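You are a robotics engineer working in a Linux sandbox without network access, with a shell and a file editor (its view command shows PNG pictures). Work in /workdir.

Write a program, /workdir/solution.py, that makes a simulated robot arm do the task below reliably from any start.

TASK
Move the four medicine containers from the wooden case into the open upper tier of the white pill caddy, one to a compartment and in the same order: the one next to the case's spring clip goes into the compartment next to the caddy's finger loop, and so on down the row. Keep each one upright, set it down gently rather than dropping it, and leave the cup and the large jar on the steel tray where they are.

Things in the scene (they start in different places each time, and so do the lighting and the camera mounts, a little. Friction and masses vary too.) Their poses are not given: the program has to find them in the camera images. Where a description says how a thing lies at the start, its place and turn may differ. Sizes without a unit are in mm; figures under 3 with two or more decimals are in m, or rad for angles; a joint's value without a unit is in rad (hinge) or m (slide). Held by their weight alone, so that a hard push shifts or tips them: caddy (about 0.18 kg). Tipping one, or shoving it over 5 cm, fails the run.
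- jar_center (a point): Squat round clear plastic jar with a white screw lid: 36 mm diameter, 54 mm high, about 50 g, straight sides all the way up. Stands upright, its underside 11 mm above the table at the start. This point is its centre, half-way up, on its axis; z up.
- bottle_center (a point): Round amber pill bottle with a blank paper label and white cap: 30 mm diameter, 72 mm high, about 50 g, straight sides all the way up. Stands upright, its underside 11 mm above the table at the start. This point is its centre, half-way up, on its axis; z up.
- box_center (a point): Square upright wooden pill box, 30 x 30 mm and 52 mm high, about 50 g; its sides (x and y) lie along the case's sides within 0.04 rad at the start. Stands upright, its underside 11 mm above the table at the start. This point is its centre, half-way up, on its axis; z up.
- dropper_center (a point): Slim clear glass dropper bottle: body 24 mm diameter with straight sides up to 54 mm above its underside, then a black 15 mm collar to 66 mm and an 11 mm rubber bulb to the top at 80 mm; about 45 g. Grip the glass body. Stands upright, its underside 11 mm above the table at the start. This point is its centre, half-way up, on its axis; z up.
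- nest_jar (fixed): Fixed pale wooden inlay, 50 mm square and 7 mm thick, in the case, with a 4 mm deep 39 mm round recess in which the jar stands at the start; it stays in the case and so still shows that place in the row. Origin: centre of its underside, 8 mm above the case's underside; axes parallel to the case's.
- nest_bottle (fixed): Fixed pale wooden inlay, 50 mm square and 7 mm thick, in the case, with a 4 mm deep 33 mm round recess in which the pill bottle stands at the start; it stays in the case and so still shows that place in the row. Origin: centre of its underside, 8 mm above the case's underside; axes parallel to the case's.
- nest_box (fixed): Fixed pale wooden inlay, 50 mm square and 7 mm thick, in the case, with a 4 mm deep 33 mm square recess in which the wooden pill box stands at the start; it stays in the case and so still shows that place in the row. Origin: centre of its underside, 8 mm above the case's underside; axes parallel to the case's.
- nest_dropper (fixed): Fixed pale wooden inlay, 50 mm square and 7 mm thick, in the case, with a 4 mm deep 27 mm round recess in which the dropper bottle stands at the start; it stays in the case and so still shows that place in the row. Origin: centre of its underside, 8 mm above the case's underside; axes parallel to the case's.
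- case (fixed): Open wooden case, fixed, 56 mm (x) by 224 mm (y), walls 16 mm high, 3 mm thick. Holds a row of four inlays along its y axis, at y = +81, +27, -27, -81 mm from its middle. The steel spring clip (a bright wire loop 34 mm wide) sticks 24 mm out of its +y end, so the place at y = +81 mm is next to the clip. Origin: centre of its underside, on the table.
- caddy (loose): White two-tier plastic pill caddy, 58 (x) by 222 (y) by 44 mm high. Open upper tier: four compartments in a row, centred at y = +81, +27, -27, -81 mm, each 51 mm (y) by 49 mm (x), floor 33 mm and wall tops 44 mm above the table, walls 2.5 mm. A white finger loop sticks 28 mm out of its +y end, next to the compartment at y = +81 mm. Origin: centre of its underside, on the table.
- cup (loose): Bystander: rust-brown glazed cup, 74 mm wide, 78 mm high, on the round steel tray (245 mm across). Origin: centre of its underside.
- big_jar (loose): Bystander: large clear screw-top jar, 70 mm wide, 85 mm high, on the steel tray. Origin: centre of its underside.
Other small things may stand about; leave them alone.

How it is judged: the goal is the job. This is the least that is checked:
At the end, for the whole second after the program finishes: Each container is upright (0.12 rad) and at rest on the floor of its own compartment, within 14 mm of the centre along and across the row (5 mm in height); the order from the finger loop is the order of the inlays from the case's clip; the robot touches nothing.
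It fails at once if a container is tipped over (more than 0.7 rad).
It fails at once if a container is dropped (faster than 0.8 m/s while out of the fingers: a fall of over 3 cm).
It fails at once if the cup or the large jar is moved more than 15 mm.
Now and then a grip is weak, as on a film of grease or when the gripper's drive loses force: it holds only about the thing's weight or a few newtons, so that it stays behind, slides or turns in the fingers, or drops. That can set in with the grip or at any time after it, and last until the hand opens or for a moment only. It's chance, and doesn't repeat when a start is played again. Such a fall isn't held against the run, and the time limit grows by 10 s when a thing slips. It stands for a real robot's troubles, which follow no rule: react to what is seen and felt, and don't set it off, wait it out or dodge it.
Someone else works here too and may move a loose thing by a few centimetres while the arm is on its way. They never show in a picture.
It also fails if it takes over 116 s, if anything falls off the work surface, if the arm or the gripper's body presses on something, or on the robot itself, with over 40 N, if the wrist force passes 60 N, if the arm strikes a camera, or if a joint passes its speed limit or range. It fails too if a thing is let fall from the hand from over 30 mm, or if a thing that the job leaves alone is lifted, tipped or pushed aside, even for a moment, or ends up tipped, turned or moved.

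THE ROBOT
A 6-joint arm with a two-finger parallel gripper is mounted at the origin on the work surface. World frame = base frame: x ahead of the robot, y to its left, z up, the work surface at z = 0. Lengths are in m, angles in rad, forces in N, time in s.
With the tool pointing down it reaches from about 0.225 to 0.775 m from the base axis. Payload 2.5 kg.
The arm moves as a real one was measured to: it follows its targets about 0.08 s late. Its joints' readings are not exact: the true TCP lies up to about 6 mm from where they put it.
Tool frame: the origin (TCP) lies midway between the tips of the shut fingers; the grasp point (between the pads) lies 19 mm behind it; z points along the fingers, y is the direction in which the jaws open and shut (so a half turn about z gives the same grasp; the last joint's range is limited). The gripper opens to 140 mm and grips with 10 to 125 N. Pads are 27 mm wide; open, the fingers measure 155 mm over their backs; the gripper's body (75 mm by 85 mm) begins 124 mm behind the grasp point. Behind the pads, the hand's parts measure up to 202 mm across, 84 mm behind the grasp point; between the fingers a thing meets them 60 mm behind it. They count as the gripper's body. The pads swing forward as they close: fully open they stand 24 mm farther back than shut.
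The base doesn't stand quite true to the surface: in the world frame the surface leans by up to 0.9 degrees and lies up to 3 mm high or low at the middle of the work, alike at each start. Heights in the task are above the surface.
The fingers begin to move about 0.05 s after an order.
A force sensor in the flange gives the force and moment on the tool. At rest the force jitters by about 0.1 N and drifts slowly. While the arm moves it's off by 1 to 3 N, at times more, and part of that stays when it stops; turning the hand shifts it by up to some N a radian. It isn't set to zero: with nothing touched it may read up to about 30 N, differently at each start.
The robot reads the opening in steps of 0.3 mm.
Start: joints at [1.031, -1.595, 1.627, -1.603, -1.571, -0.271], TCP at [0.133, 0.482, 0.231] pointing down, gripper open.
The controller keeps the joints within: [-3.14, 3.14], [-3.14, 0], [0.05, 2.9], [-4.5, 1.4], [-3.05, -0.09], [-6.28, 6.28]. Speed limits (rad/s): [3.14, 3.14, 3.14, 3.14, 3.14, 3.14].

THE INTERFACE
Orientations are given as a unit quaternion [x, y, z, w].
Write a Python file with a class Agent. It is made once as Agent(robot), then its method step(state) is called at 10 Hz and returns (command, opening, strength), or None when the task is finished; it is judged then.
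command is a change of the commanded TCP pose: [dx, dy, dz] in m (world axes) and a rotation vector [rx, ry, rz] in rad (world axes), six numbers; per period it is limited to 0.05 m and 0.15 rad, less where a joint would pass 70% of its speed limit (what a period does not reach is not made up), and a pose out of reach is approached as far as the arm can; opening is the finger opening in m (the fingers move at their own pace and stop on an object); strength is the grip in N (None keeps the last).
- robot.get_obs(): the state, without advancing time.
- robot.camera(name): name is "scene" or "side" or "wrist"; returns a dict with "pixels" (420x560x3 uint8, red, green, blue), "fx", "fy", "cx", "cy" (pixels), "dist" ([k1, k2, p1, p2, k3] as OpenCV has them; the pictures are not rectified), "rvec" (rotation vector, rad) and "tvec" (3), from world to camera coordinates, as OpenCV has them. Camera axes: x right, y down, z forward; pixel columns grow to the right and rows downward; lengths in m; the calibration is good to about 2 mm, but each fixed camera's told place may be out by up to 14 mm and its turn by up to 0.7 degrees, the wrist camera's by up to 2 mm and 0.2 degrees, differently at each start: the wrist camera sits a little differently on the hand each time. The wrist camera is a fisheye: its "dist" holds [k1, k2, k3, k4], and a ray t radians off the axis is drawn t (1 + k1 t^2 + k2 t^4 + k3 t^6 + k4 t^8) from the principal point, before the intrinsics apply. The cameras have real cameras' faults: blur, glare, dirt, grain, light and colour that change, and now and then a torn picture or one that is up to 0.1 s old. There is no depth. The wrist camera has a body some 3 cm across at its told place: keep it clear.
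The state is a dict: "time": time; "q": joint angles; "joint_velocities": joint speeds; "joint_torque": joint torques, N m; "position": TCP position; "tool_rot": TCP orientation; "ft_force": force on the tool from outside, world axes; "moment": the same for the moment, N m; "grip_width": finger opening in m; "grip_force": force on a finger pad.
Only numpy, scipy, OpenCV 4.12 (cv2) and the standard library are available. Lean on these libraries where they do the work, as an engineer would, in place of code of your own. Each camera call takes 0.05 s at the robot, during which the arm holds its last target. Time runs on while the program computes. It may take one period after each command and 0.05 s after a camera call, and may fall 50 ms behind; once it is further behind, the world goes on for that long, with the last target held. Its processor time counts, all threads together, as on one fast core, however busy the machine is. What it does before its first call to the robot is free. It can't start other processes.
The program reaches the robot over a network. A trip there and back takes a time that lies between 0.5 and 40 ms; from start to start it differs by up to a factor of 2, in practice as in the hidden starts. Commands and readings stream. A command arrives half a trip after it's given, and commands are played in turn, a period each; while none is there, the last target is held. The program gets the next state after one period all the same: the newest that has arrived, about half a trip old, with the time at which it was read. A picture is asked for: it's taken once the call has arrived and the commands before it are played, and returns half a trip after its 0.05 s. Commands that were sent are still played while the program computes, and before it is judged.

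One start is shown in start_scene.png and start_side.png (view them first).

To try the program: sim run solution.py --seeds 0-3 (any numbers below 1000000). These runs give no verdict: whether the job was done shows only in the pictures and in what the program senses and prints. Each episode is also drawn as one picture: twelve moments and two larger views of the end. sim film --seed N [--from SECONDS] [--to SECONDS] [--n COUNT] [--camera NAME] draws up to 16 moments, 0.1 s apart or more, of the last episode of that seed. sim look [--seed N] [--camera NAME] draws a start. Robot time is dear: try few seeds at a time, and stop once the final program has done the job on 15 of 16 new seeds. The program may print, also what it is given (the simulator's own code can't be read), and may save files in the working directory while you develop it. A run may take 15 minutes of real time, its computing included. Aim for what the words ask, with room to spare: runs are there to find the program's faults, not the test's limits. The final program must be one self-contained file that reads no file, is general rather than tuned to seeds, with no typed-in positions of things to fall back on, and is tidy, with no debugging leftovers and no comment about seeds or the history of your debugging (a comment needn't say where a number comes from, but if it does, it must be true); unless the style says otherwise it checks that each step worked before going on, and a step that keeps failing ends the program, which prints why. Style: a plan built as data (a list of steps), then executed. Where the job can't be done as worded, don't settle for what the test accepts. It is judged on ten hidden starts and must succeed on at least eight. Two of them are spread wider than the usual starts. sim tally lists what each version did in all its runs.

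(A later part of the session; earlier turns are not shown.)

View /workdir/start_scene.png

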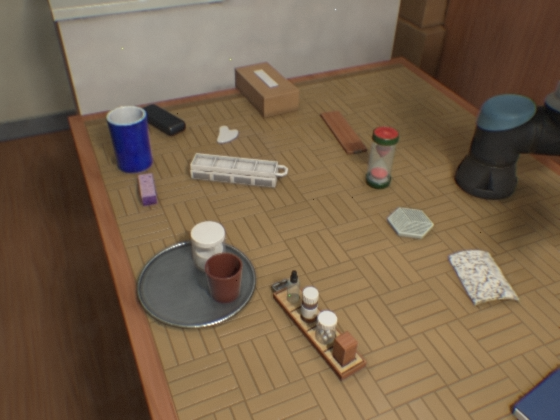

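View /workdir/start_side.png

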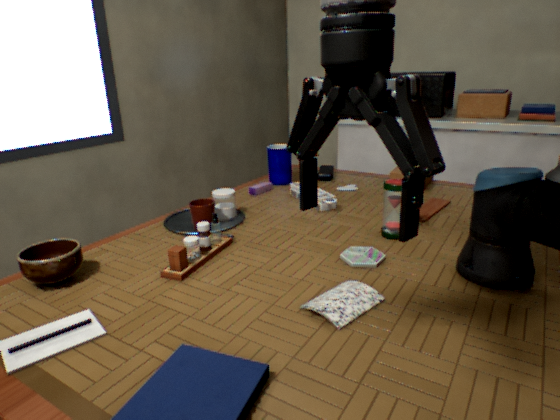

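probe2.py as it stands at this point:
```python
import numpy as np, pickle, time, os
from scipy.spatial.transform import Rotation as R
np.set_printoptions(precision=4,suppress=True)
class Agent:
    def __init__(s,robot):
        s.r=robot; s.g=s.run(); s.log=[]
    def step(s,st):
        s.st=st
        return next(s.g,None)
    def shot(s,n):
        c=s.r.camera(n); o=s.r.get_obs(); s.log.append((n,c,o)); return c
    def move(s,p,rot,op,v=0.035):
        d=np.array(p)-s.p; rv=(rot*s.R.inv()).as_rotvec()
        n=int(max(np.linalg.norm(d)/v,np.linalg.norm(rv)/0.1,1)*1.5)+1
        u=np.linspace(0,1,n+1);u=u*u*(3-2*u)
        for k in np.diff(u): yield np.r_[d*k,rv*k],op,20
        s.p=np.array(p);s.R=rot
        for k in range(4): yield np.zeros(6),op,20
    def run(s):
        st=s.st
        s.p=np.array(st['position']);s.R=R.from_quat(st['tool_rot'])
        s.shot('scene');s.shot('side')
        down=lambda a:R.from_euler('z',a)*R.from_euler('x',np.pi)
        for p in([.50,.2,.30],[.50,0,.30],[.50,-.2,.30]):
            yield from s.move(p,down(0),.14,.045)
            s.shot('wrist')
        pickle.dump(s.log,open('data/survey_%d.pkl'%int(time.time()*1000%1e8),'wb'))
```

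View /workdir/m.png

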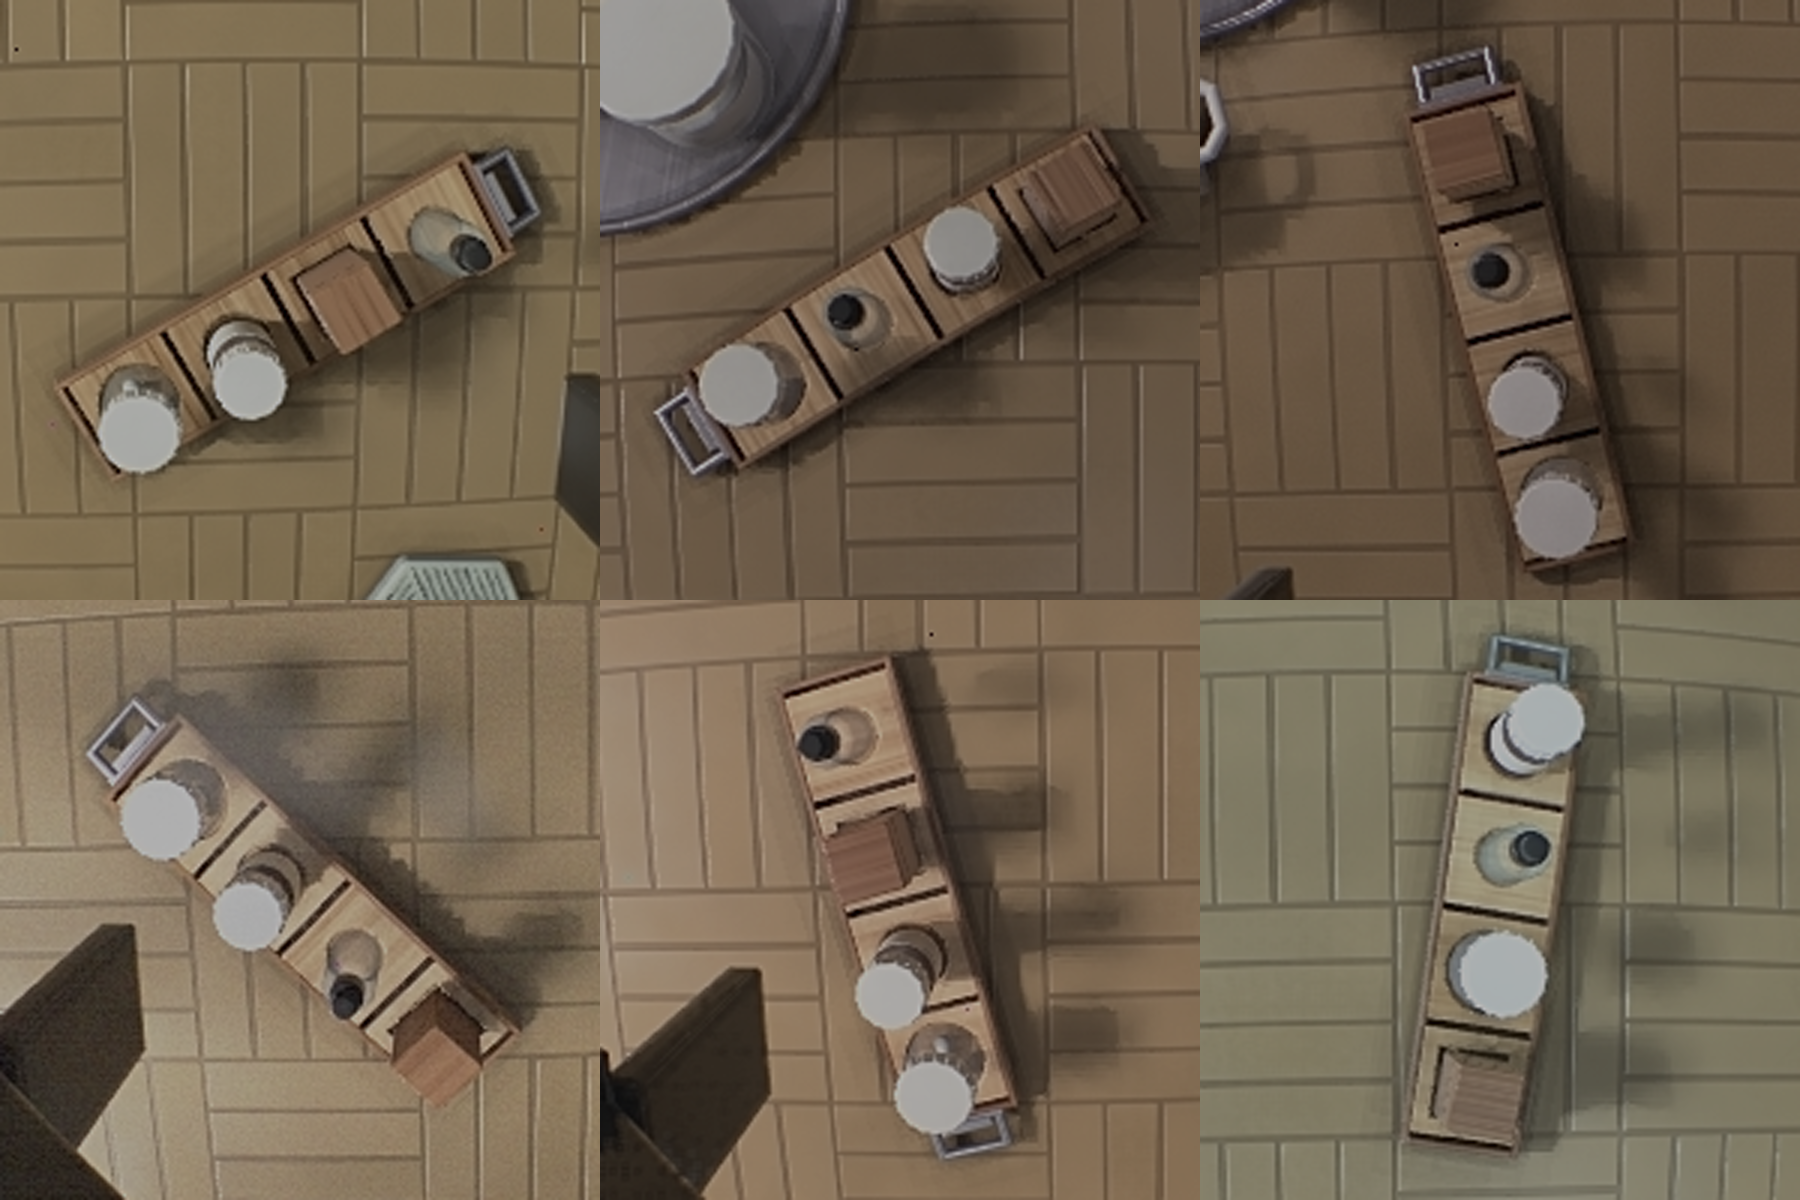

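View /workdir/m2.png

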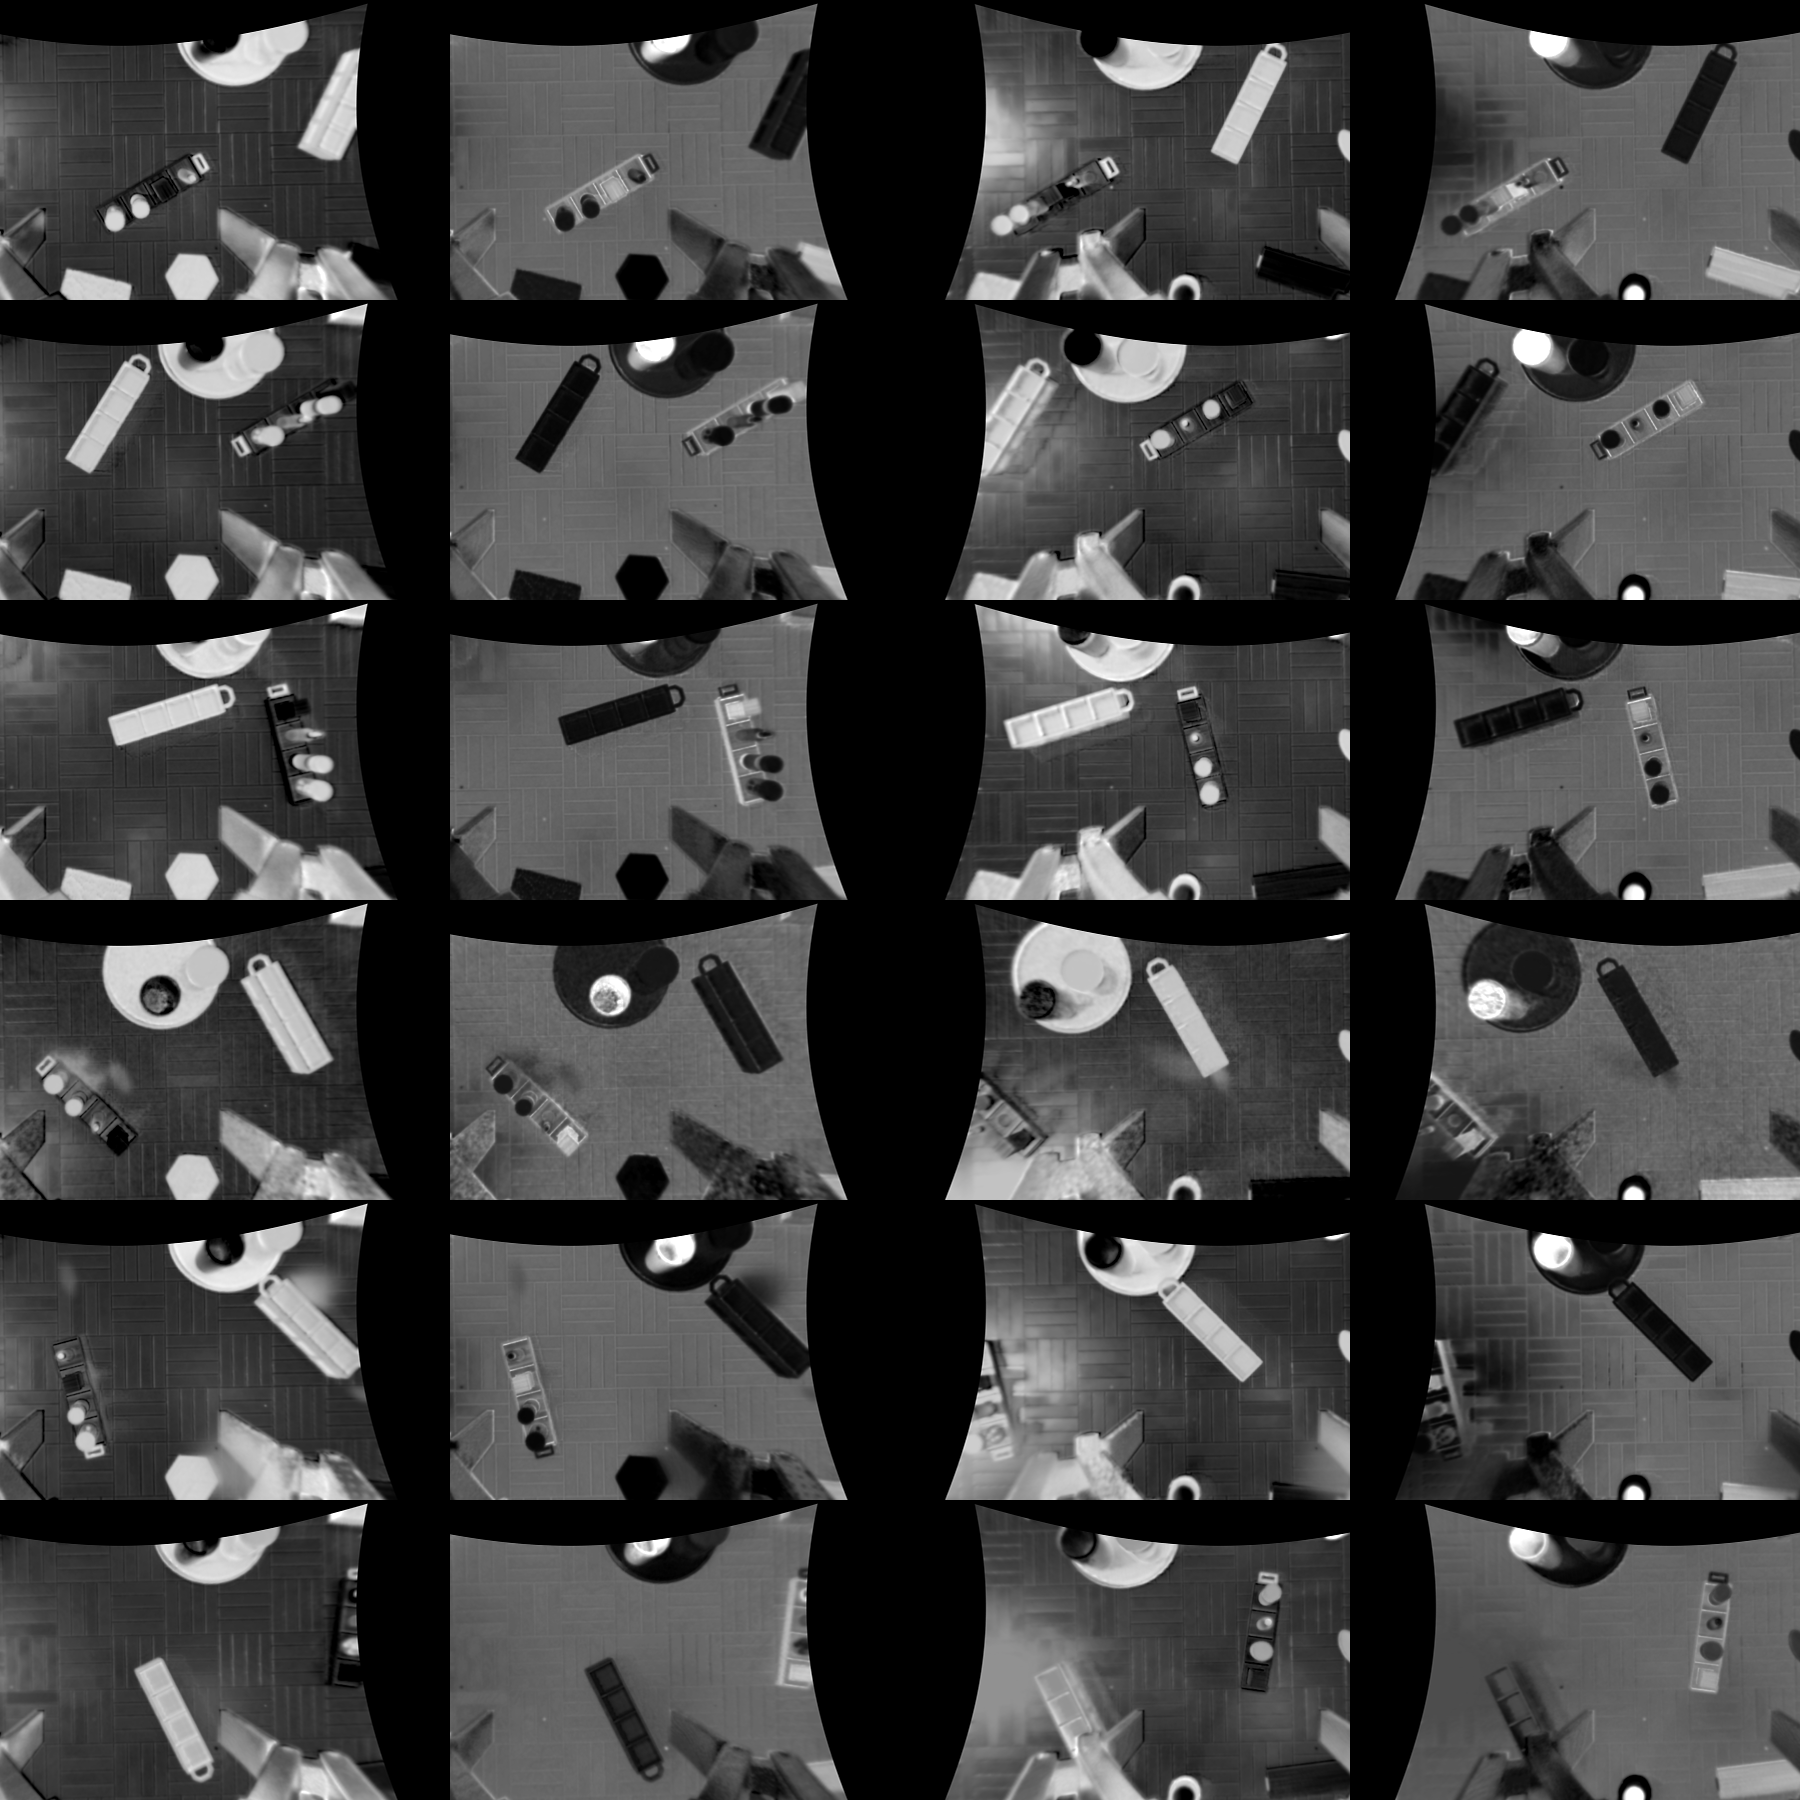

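```bash
cd /workdir; cat > a_vision.py <<'E'
"""Move four medicine containers from their wooden case into the pill caddy, in the same order.

Everything is found with the wrist camera. The job is a list of steps (PLAN); each step checks
its own result, and one that fails names the steps that put things right.
"""
import itertools
from dataclasses import dataclass, replace

import cv2
import numpy as np
from scipy import ndimage
from scipy.optimize import least_squares
from scipy.spatial.transform import Rotation

cv2.setNumThreads(1)

# ---------------------------------------------------------------- the things (metres)

SLOT_Y = (0.081, 0.027, -0.027, -0.081)  # from the clip / the finger loop down the row
NEST_FLOOR = 0.011
CADDY_FLOOR, CADDY_RIM = 0.033, 0.044
CADDY_WIDTH, CADDY_LENGTH = 0.058, 0.222


@dataclass(frozen=True)
class Container:
    name: str
    width: float
    height: float
    top_colour: str    # the colour map in which its top stands out
    top_radius: float
    top_height: float  # height of that patch above the underside


JAR = Container("jar", 0.036, 0.054, "white", 0.018, 0.054)
BOTTLE = Container("bottle", 0.030, 0.072, "white", 0.015, 0.072)
BOX = Container("box", 0.030, 0.052, "red", 0.016, 0.052)
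DROPPER = Container("dropper", 0.024, 0.080, "black", 0.007, 0.070)
CONTAINERS = (JAR, BOTTLE, BOX, DROPPER)


@dataclass(frozen=True)
class Pose:
    """An upright frame: origin and turn about the vertical."""
    x: float
    y: float
    z: float
    yaw: float = 0.0

    def to_world(self, local):
        local = np.asarray(local, float)
        return local @ self.axes().T + self.origin()

    def to_local(self, world):
        return (np.asarray(world, float) - self.origin()) @ self.axes()

    def origin(self):
        return np.array([self.x, self.y, self.z])

    def axes(self):
        c, s = np.cos(self.yaw), np.sin(self.yaw)
        return np.array([[c, -s, 0], [s, c, 0], [0, 0, 1]])

    def shifted(self, dx, dy, dz=0.0):
        return Pose(*self.to_world([dx, dy, dz]), self.yaw)

    def turned(self, angle):
        return replace(self, yaw=wrap(self.yaw + angle))


def wrap(angle):
    return (angle + np.pi) % (2 * np.pi) - np.pi


# ---------------------------------------------------------------- pictures

class View:
    """One wrist picture: its geometry, and colour maps taken relative to the table's colour."""

    def __init__(self, shot, opening):
        self.rotation = Rotation.from_rotvec(np.ravel(shot["rvec"])).as_matrix()
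        self.centre = -self.rotation.T @ np.ravel(shot["tvec"])
        self.focal = np.array([shot["fx"], shot["fy"]])
        self.principal = np.array([shot["cx"], shot["cy"]])
        self.dist = np.ravel(shot["dist"])
        log = np.log(cv2.GaussianBlur(shot["pixels"].astype(np.float32), (0, 0), 0.7) + 8)
        self.clear = self._clear_of_hand(log.shape[:2], opening)
        log -= np.median(log[:220:4, ::4].reshape(-1, 3), axis=0)
        red, green, blue = cv2.split(log)
        light = (red + green + blue) / 3
        grey = np.clip((blue - red) / 0.3, -0.5, 1.3)
        self.maps = {
            "light": light,
            "grey": grey,
            "white": np.clip(grey, 0, 1) * np.clip(light / 0.3 + 0.5, 0, 1),
            "red": np.clip((red - green) / 0.14, -0.5, 1.3),
            "black": np.clip(-light / 0.6, -0.3, 1),
            "clear": self.clear,
        }

    @staticmethod
    def _clear_of_hand(shape, opening):
        """1 where the camera looks past the hand: above the fingertips and between the pads."""
        mask = np.zeros(shape, np.float32)
        mask[:220] = 1
        half = 820 * opening
        gap = [(296 - half, 220), (296 + half, 220), (298 + half, 340), (298 - half, 340)]
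        return cv2.fillConvexPoly(mask, np.int32(gap), 1)

    def project(self, points):
        rays = (np.asarray(points) - self.centre) @ self.rotation.T
        radius = np.hypot(rays[..., 0], rays[..., 1]) + 1e-12
        angle = np.arctan2(radius, rays[..., 2])
        drawn = angle * np.polyval([*self.dist[::-1], 1], angle ** 2)
        return rays[..., :2] * (drawn / radius)[..., None] * self.focal + self.principal

    def sample(self, points, *names):
        """The named maps at world points (any shape); 0 outside the picture."""
        shape = np.shape(points)[:-1]
        pixels = self.project(points).astype(np.float32).reshape(-1, shape[-1], 2)
        return [cv2.remap(self.maps[name], pixels, None, cv2.INTER_LINEAR).reshape(shape) for name in names]


class Grid:
    """A level raster around a pose; rows run along its x axis and columns along its y axis."""

    def __init__(self, pose, half_x, half_y, step):
        self.pose, self.step = pose, step
        self.half = np.round(np.array([half_x, half_y]) / step).astype(int)
        cells = np.moveaxis(np.indices(2 * self.half + 1), 0, -1)
        self.points = self.world(cells)

    def world(self, cells):
        flat = (np.asarray(cells) - self.half) * self.step
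        return self.pose.to_world(np.concatenate([flat, 0 * flat[..., :1]], axis=-1))

    def cells(self, points):
        return self.pose.to_local(points)[..., :2] / self.step + self.half

    def mosaic(self, views, name, height):
        """The map on the plane at this height, each spot from the view most nearly above it."""
        points = self.points + [0, 0, height]
        total, weights = 0, 0
        for view in views:
            value, clear = view.sample(points, name, "clear")
            aside = np.hypot(points[..., 0] - view.centre[0], points[..., 1] - view.centre[1])
            weight = clear / (1 + (aside / 0.08) ** 6)
            total, weights = total + weight * value, weights + weight
        return (total / (weights + 1e-12)).astype(np.float32), (weights > 0).astype(np.float32)


def peaks(score, count, apart):
    """Cells of the highest local maxima."""
    cells = np.argwhere((score == ndimage.maximum_filter(score, apart)) & (score > 0))
    return cells[np.argsort(-score[tuple(cells.T)])[:count]]


def top_score(views, grid, container, floor):
    """How much each cell looks like the middle of the container's top, if it stands on that floor."""
    image, seen = grid.mosaic(views, container.top_colour, floor + container.top_height)
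    inner, outer = container.top_radius / grid.step, (container.top_radius + 0.005) / grid.step
    size = int(outer) + 1
    radius = np.hypot(*np.mgrid[-size:size + 1, -size:size + 1])
    disc = np.clip(inner - radius + 0.5, 0, 1)
    ring = np.clip(outer - radius + 0.5, 0, 1) - disc
    inside = cv2.filter2D(image * seen, -1, disc / disc.sum())
    around = cv2.filter2D(image * seen, -1, ring) / (cv2.filter2D(seen, -1, ring) + 1e-3)
    return inside - np.maximum(around, 0)


def search_case(views, grid):
    """The row of four tops that fits best: (score, pose, containers); the clip's end is still open."""
    scores = {c: top_score(views, grid, c, NEST_FLOOR) for c in CONTAINERS}
    nearby = {c: ndimage.maximum_filter(s, int(0.008 / grid.step) | 1) for c, s in scores.items()}
    best = (0.0, None, None)
    jars, bottles = (grid.world(peaks(scores[c], 10, int(0.02 / grid.step))) for c in (JAR, BOTTLE))
    for jar, bottle, order in itertools.product(jars, bottles, itertools.permutations(CONTAINERS)):
        jar_y, bottle_y = SLOT_Y[order.index(JAR)], SLOT_Y[order.index(BOTTLE)]
        along = jar - bottle
        if jar_y < bottle_y or abs(np.linalg.norm(along) - (jar_y - bottle_y)) > 0.010:
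            continue
        pose = Pose(*(jar + bottle) / 2, np.arctan2(-along[0], along[1])).shifted(0, -(jar_y + bottle_y) / 2)
        cells = grid.cells(pose.to_world([[0, y, 0] for y in SLOT_Y]))
        each = [ndimage.map_coordinates(nearby[c], cell[:, None], order=1)[0] for c, cell in zip(order, cells)]
        score = (np.mean(each) + np.min(each)) / 2
        if score > best[0]:
            best = (score, pose, order)
    return best


def search_caddy(views, grid, turns):
    """The white bar on a darker ground that fits best: (score, pose); the loop's end is still open."""
    image, seen = grid.mosaic(views, "white", CADDY_RIM)
    size = int(np.hypot(*grid.half))
    width, length, margin = (round(v / grid.step) for v in (CADDY_WIDTH, CADDY_LENGTH, 0.014))

    def summed(layer, grow):
        return cv2.boxFilter(layer, -1, ((length + 2 * grow) | 1, (width + 2 * grow) | 1),
                             normalize=False, borderType=cv2.BORDER_CONSTANT)

    best = (0.0, None)
    votes = (image - 0.45) * seen
    for turn in turns:
        c, s = np.cos(turn), np.sin(turn)
        to_grid = np.array([[c, s], [-s, c]])
        warp = np.column_stack([to_grid, grid.half[::-1] - to_grid @ [size, size]])
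        layer = cv2.warpAffine(votes, warp, (2 * size + 1,) * 2, flags=cv2.INTER_LINEAR | cv2.WARP_INVERSE_MAP)
        score = (2 * summed(layer, 0) - summed(layer, margin)) / (width * length)
        _, top, _, (column, row) = cv2.minMaxLoc(score)
        if top > best[0]:
            best = (top, grid.pose.turned(turn).shifted((row - size) * grid.step, (column - size) * grid.step))
    return best
E
cat > t1.py <<'E'
from a_vision import *
import glob,pickle,time
ims=[]
for f in sorted(glob.glob('data/survey*')):
    S=[c for n,c,o in pickle.load(open(f,'rb')) if n=='wrist'];t=time.time()
    V=[View(c,.14) for c in S]
    g=Grid(Pose(.53,0,0),.3,.52,.003)
    a=search_case(V,g);t1=time.time();b=search_caddy(V,g,np.radians(np.arange(0,180,4)))
    print(round(a[0],2),np.round(a[1].origin(),3),round(a[1].yaw,2),[c.name for c in a[2]],round(b[0],2),np.round(b[1].origin(),3),round(b[1].yaw,2),t1-t,time.time()-t1)
    im=S[1]['pixels'][:,:,::-1].copy()
    for p,h in((a[1],.016),(b[1],.044)):
        cv2.polylines(im,[np.int32(V[1].project(p.to_world([[x*.029,y*.111,h] for x,y in((1,1),(1,-1),(-1,-1),(-1,1))])))],True,(0,255,0))
    ims.append(im)
cv2.imwrite('m.png',np.vstack([np.hstack(ims[:3]),np.hstack(ims[3:])]))
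E
python3 t1.py
```

View /workdir/m.png

```text
0.36 [0.46 0.15 0.  ] 0.54 ['jar', 'bottle', 'box', 'dropper'] 0.67 [ 0.634 -0.245  0.   ] 1.12 0.3647782802581787 0.12304067611694336
0.36 [ 0.616 -0.151  0.   ] -2.55 ['box', 'jar', 'dropper', 'bottle'] 0.59 [0.614 0.236 0.   ] 1.05 0.37841200828552246 0.13531947135925293
0.46 [ 0.548 -0.153  0.   ] 1.8 ['jar', 'bottle', 'dropper', 'box'] 0.64 [0.621 0.12  0.   ] 0.28 0.34981799125671387 0.13058757781982422
0.42 [0.432 0.275 0.   ] -0.75 ['jar', 'bottle', 'dropper', 'box'] 0.61 [ 0.609 -0.124  0.   ] 2.09 0.3185906410217285 0.12119817733764648
0.49 [0.459 0.298 0.   ] 1.84 ['jar', 'bottle', 'box', 'dropper'] 0.62 [ 0.588 -0.173  0.   ] 2.37 0.31662774085998535 0.11515164375305176
0.38 [ 0.577 -0.271  0.   ] 1.43 ['box', 'jar', 'dropper', 'bottle'] 0.59 [0.422 0.104 0.   ] 2.02 0.3216390609741211 0.11356520652770996
```

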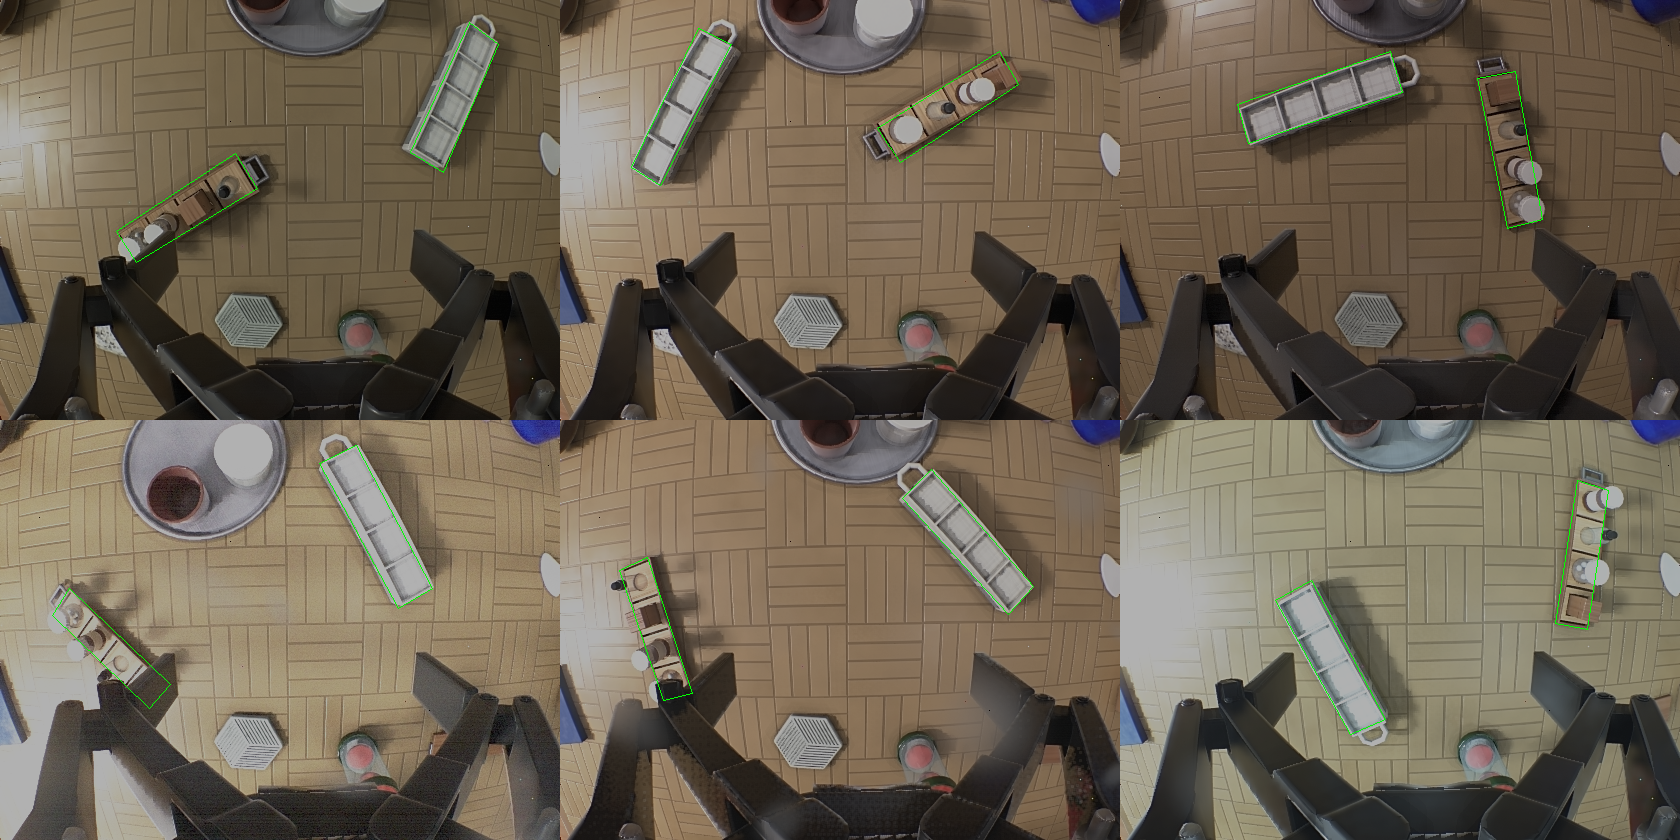

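```bash
cd /workdir; python3 - <<'E'
s=open('probe2.py').read()
i=s.index("        pickle.dump")
s=open('a_vision.py').read()+s[:i]+'''        V=[View(c,.14) for n,c,o in s.log if n=='wrist']
        g=Grid(Pose(.53,0,0),.3,.52,.003)
        a=search_case(V,g)[1];b=search_caddy(V,g,np.radians(np.arange(0,180,4)))[1]
        y=0
        for p in (b,a):
            y=y+(p.yaw-y+np.pi/2)%np.pi-np.pi/2
            yield from s.move(Pose(p.x,p.y,.17,y).to_world([-.069,.01,0]),down(y),.14,.045)
            s.shot('wrist')
            y=y+np.pi/2*(-1 if y>0 else 1)
            for d,z in((-.081,.12),(-.027,.12)):
                yield from s.move(Pose(p.x,p.y,z,y).to_world([d,0,0]),down(y),.07,.045)
                s.shot('wrist')
        pickle.dump((s.log,a,b) and (s.log,a.__dict__,b.__dict__),open('data/close_%d.pkl'%int(time.time()*1000%1e8),'wb'))
'''
open('probe3.py','w').write(s)
E
sim run probe3.py --seeds 9-11;  python3 -c "
import cv2,numpy as np,pickle,glob
im=[]
for f in sorted(glob.glob('data/close*')):
  a=[c['pixels'][:,:,::-1] for n,c,o in pickle.load(open(f,'rb'))[0] if n=='wrist'][3:]
  im.append(np.vstack(a))
A=np.hstack(im)
cv2.imwrite('m.png',A[:1260]);cv2.imwrite('m2.png',A[1260:])"
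```

View /workdir/m.png

View /workdir/m2.png

```text
seed 9: ran (17.31 s, 0.34 s of it while the program computed)
  peaks (forces smoothed over 0.04 s; joint_speed as a share of its limit): {'wrist_N': 3.37, 'joint_speed': 0.48}; upsets: ['caddy was moved 22 mm at 6.6 s']
seed 10: ran (17.22 s, 0.25 s of it while the program computed)
  peaks (forces smoothed over 0.04 s; joint_speed as a share of its limit): {'wrist_N': 3.4, 'joint_speed': 0.35}
seed 11: ran (17.13 s, 0.37 s of it while the program computed)
  peaks (forces smoothed over 0.04 s; joint_speed as a share of its limit): {'wrist_N': 3.38, 'joint_speed': 0.35}
seed 9 drawn, picture: /workdir/pics/film_10_9.png
seed 10 drawn, picture: /workdir/pics/film_10_10.png
seed 11 drawn, picture: /workdir/pics/film_10_11.png
3 run
```

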